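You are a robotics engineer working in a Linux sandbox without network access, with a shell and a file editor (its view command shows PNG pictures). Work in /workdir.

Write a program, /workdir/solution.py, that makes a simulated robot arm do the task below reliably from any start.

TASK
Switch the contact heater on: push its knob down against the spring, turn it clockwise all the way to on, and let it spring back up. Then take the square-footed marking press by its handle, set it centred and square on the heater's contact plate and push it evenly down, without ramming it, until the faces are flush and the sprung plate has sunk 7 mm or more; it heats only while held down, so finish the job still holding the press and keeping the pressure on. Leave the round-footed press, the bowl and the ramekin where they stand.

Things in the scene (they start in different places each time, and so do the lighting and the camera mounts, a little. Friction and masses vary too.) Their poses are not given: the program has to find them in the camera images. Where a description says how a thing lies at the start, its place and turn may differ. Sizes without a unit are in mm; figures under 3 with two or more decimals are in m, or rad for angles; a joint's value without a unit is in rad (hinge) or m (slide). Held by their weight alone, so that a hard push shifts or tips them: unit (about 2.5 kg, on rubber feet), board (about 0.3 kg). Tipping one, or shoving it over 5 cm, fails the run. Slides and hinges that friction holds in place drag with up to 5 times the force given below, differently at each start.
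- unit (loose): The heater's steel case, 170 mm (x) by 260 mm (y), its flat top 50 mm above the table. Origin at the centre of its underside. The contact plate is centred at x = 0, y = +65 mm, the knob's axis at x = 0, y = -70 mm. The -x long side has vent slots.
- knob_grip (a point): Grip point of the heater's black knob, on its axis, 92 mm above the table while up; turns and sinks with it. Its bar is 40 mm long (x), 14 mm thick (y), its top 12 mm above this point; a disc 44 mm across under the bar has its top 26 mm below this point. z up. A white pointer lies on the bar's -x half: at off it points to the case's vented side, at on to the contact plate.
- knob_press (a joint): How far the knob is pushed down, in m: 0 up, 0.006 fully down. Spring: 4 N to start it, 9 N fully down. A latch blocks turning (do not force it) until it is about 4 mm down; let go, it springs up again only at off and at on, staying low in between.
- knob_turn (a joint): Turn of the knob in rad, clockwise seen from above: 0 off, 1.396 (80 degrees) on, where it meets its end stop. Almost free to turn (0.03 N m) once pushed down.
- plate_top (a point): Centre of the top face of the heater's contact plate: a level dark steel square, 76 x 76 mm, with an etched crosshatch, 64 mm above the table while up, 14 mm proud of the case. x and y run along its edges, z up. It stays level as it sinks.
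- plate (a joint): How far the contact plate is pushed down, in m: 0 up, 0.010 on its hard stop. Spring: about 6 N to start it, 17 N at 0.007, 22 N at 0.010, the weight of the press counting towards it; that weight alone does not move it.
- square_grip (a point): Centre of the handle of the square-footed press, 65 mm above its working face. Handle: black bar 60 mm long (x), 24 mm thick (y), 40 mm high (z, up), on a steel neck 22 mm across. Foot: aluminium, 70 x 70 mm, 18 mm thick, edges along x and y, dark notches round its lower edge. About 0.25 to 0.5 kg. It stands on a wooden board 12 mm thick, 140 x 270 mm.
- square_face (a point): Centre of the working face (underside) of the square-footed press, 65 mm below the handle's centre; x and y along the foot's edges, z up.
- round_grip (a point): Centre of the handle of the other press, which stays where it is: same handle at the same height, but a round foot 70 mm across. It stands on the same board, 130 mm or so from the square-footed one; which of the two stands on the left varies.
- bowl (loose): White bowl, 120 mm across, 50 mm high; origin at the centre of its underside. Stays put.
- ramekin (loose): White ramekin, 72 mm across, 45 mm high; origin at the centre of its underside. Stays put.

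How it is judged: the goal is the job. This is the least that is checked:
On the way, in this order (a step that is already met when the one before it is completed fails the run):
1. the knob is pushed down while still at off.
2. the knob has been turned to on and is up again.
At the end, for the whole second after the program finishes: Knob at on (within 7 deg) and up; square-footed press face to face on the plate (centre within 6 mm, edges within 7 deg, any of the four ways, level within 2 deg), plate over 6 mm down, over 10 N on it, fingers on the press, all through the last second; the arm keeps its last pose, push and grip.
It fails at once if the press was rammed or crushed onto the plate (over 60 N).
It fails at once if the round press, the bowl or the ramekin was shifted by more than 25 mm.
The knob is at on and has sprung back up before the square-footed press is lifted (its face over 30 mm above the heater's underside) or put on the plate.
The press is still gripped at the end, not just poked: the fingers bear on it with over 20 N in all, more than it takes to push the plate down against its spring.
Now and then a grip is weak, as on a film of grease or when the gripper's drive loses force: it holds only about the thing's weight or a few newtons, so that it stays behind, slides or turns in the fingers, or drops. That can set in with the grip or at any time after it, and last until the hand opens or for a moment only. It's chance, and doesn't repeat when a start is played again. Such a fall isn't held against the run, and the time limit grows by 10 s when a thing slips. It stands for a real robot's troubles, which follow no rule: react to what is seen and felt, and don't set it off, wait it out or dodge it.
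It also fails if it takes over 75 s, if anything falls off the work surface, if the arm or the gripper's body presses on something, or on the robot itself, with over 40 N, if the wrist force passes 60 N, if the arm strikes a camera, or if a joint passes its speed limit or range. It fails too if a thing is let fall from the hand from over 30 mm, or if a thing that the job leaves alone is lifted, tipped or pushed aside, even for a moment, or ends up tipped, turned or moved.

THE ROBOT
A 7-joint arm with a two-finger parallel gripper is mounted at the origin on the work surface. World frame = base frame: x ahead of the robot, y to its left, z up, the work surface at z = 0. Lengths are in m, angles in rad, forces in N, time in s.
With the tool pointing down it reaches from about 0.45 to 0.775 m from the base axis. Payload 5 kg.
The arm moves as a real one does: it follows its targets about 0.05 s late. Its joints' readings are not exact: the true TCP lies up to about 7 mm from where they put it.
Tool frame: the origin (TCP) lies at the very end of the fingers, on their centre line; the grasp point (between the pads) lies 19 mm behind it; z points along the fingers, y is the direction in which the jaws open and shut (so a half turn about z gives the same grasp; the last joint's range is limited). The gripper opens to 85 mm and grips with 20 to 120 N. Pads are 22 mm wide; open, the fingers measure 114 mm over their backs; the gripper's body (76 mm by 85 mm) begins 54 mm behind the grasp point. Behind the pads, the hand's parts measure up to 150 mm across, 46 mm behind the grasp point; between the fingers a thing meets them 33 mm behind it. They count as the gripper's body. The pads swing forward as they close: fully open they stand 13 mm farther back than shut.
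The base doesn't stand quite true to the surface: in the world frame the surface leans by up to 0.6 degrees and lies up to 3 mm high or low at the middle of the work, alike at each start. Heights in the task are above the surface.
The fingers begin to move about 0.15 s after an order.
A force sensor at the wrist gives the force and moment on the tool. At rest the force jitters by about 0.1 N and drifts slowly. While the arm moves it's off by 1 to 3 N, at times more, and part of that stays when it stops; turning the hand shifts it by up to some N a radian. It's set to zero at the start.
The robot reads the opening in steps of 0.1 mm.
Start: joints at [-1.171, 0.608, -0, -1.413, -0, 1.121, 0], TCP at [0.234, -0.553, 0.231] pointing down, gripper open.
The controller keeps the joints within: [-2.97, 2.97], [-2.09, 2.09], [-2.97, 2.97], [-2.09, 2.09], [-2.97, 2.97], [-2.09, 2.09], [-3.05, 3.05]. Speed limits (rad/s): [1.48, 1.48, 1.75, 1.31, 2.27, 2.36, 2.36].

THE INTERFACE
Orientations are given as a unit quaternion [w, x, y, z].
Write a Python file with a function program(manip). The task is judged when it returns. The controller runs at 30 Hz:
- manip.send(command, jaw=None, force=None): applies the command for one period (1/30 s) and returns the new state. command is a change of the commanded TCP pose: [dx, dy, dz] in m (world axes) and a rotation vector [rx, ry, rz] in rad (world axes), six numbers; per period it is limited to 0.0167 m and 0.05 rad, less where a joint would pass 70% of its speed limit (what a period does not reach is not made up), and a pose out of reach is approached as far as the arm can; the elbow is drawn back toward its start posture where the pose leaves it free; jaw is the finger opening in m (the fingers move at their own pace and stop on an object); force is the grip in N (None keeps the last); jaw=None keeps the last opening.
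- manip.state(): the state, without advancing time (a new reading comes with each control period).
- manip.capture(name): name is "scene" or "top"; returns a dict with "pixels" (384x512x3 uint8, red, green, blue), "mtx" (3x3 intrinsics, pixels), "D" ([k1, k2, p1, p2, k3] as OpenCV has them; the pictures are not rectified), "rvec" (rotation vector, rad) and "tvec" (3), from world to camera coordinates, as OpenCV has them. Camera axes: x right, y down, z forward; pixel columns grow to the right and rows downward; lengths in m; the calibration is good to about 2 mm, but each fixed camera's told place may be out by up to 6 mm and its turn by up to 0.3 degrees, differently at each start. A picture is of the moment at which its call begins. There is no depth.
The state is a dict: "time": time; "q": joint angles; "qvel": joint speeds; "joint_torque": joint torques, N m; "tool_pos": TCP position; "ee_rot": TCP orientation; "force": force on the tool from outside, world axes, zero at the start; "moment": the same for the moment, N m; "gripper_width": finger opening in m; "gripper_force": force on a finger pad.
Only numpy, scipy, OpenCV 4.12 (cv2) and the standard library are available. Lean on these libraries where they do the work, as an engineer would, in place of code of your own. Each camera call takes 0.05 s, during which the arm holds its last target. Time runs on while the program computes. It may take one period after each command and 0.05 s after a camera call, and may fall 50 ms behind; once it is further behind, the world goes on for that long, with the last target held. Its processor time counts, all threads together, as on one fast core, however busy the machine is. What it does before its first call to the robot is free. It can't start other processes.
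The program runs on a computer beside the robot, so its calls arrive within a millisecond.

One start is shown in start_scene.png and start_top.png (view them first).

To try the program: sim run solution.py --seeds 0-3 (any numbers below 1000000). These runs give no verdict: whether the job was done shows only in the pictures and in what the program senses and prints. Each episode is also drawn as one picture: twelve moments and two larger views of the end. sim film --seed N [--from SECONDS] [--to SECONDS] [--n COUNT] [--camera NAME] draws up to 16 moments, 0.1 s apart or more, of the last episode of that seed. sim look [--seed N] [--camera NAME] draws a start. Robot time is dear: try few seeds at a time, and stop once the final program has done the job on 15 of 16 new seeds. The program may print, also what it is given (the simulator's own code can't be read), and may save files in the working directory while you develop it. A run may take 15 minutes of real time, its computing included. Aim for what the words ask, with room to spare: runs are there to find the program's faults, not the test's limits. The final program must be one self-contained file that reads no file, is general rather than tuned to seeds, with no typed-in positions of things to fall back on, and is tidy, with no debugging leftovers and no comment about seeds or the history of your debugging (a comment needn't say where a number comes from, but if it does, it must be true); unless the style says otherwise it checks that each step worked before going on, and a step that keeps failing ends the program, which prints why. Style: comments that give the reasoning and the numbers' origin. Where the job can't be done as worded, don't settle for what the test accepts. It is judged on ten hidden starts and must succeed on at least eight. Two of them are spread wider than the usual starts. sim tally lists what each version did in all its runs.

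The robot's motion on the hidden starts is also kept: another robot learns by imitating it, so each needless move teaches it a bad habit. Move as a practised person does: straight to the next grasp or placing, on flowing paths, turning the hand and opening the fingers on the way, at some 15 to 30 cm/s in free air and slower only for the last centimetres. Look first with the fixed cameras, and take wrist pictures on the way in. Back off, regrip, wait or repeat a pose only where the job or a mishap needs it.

```bash
cd /workdir; ls -la; sim --help; nproc; python3 -c "import cv2,scipy,numpy;print(cv2.__version__,scipy.__version__,numpy.__version__)"
```

View /workdir/start_scene.png

View /workdir/start_top.png

```text
total 520
drwxr-xr-x  3 agent agent   4096 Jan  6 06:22 .
drwxr-xr-x 23 root  root    4096 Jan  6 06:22 ..
drwxr-xr-x  2 agent agent   4096 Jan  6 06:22 pics
-rw-r--r--  1 agent agent 280898 Jan  1  1970 start_scene.png
-rw-r--r--  1 agent agent 234699 Jan  1  1970 start_top.png
usage: sim [-h] {run,look,film,tally} ...

positional arguments:
  {run,look,film,tally}

options:
  -h, --help            show this help message and exit
4
4.12.0 1.16.1 2.3.5
```

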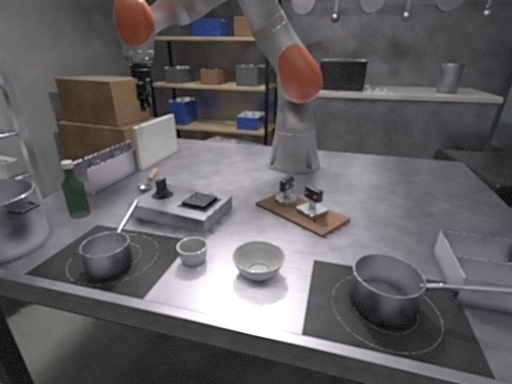

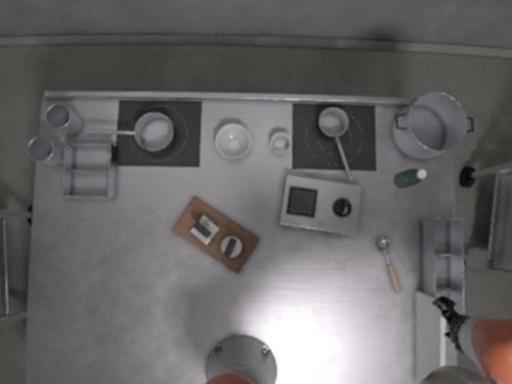

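```bash
cd /workdir; sim run --help; sim look --help; sim film --help; sim tally; ls pics; sim look --seed 1; ls -la pics
```

```text
usage: sim run [-h] [--seeds SEEDS] [--film] program

positional arguments:
  program

options:
  -h, --help     show this help message and exit
  --seeds SEEDS
  --film
usage: sim look [-h] [--seed SEED] [--camera CAMERA]

options:
  -h, --help       show this help message and exit
  --seed SEED
  --camera CAMERA
usage: sim film [-h] [--seed SEED] [--from START] [--to STOP] [--n N]
                [--camera CAMERA]

options:
  -h, --help       show this help message and exit
  --seed SEED
  --from START
  --to STOP
  --n N
  --camera CAMERA
no runs yet
picture: /workdir/pics/look_1.png
total 288
drwxr-xr-x 2 agent agent   4096 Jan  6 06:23 .
drwxr-xr-x 3 agent agent   4096 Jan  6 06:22 ..
-rw-r--r-- 1 agent agent 282635 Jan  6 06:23 look_1.png
```

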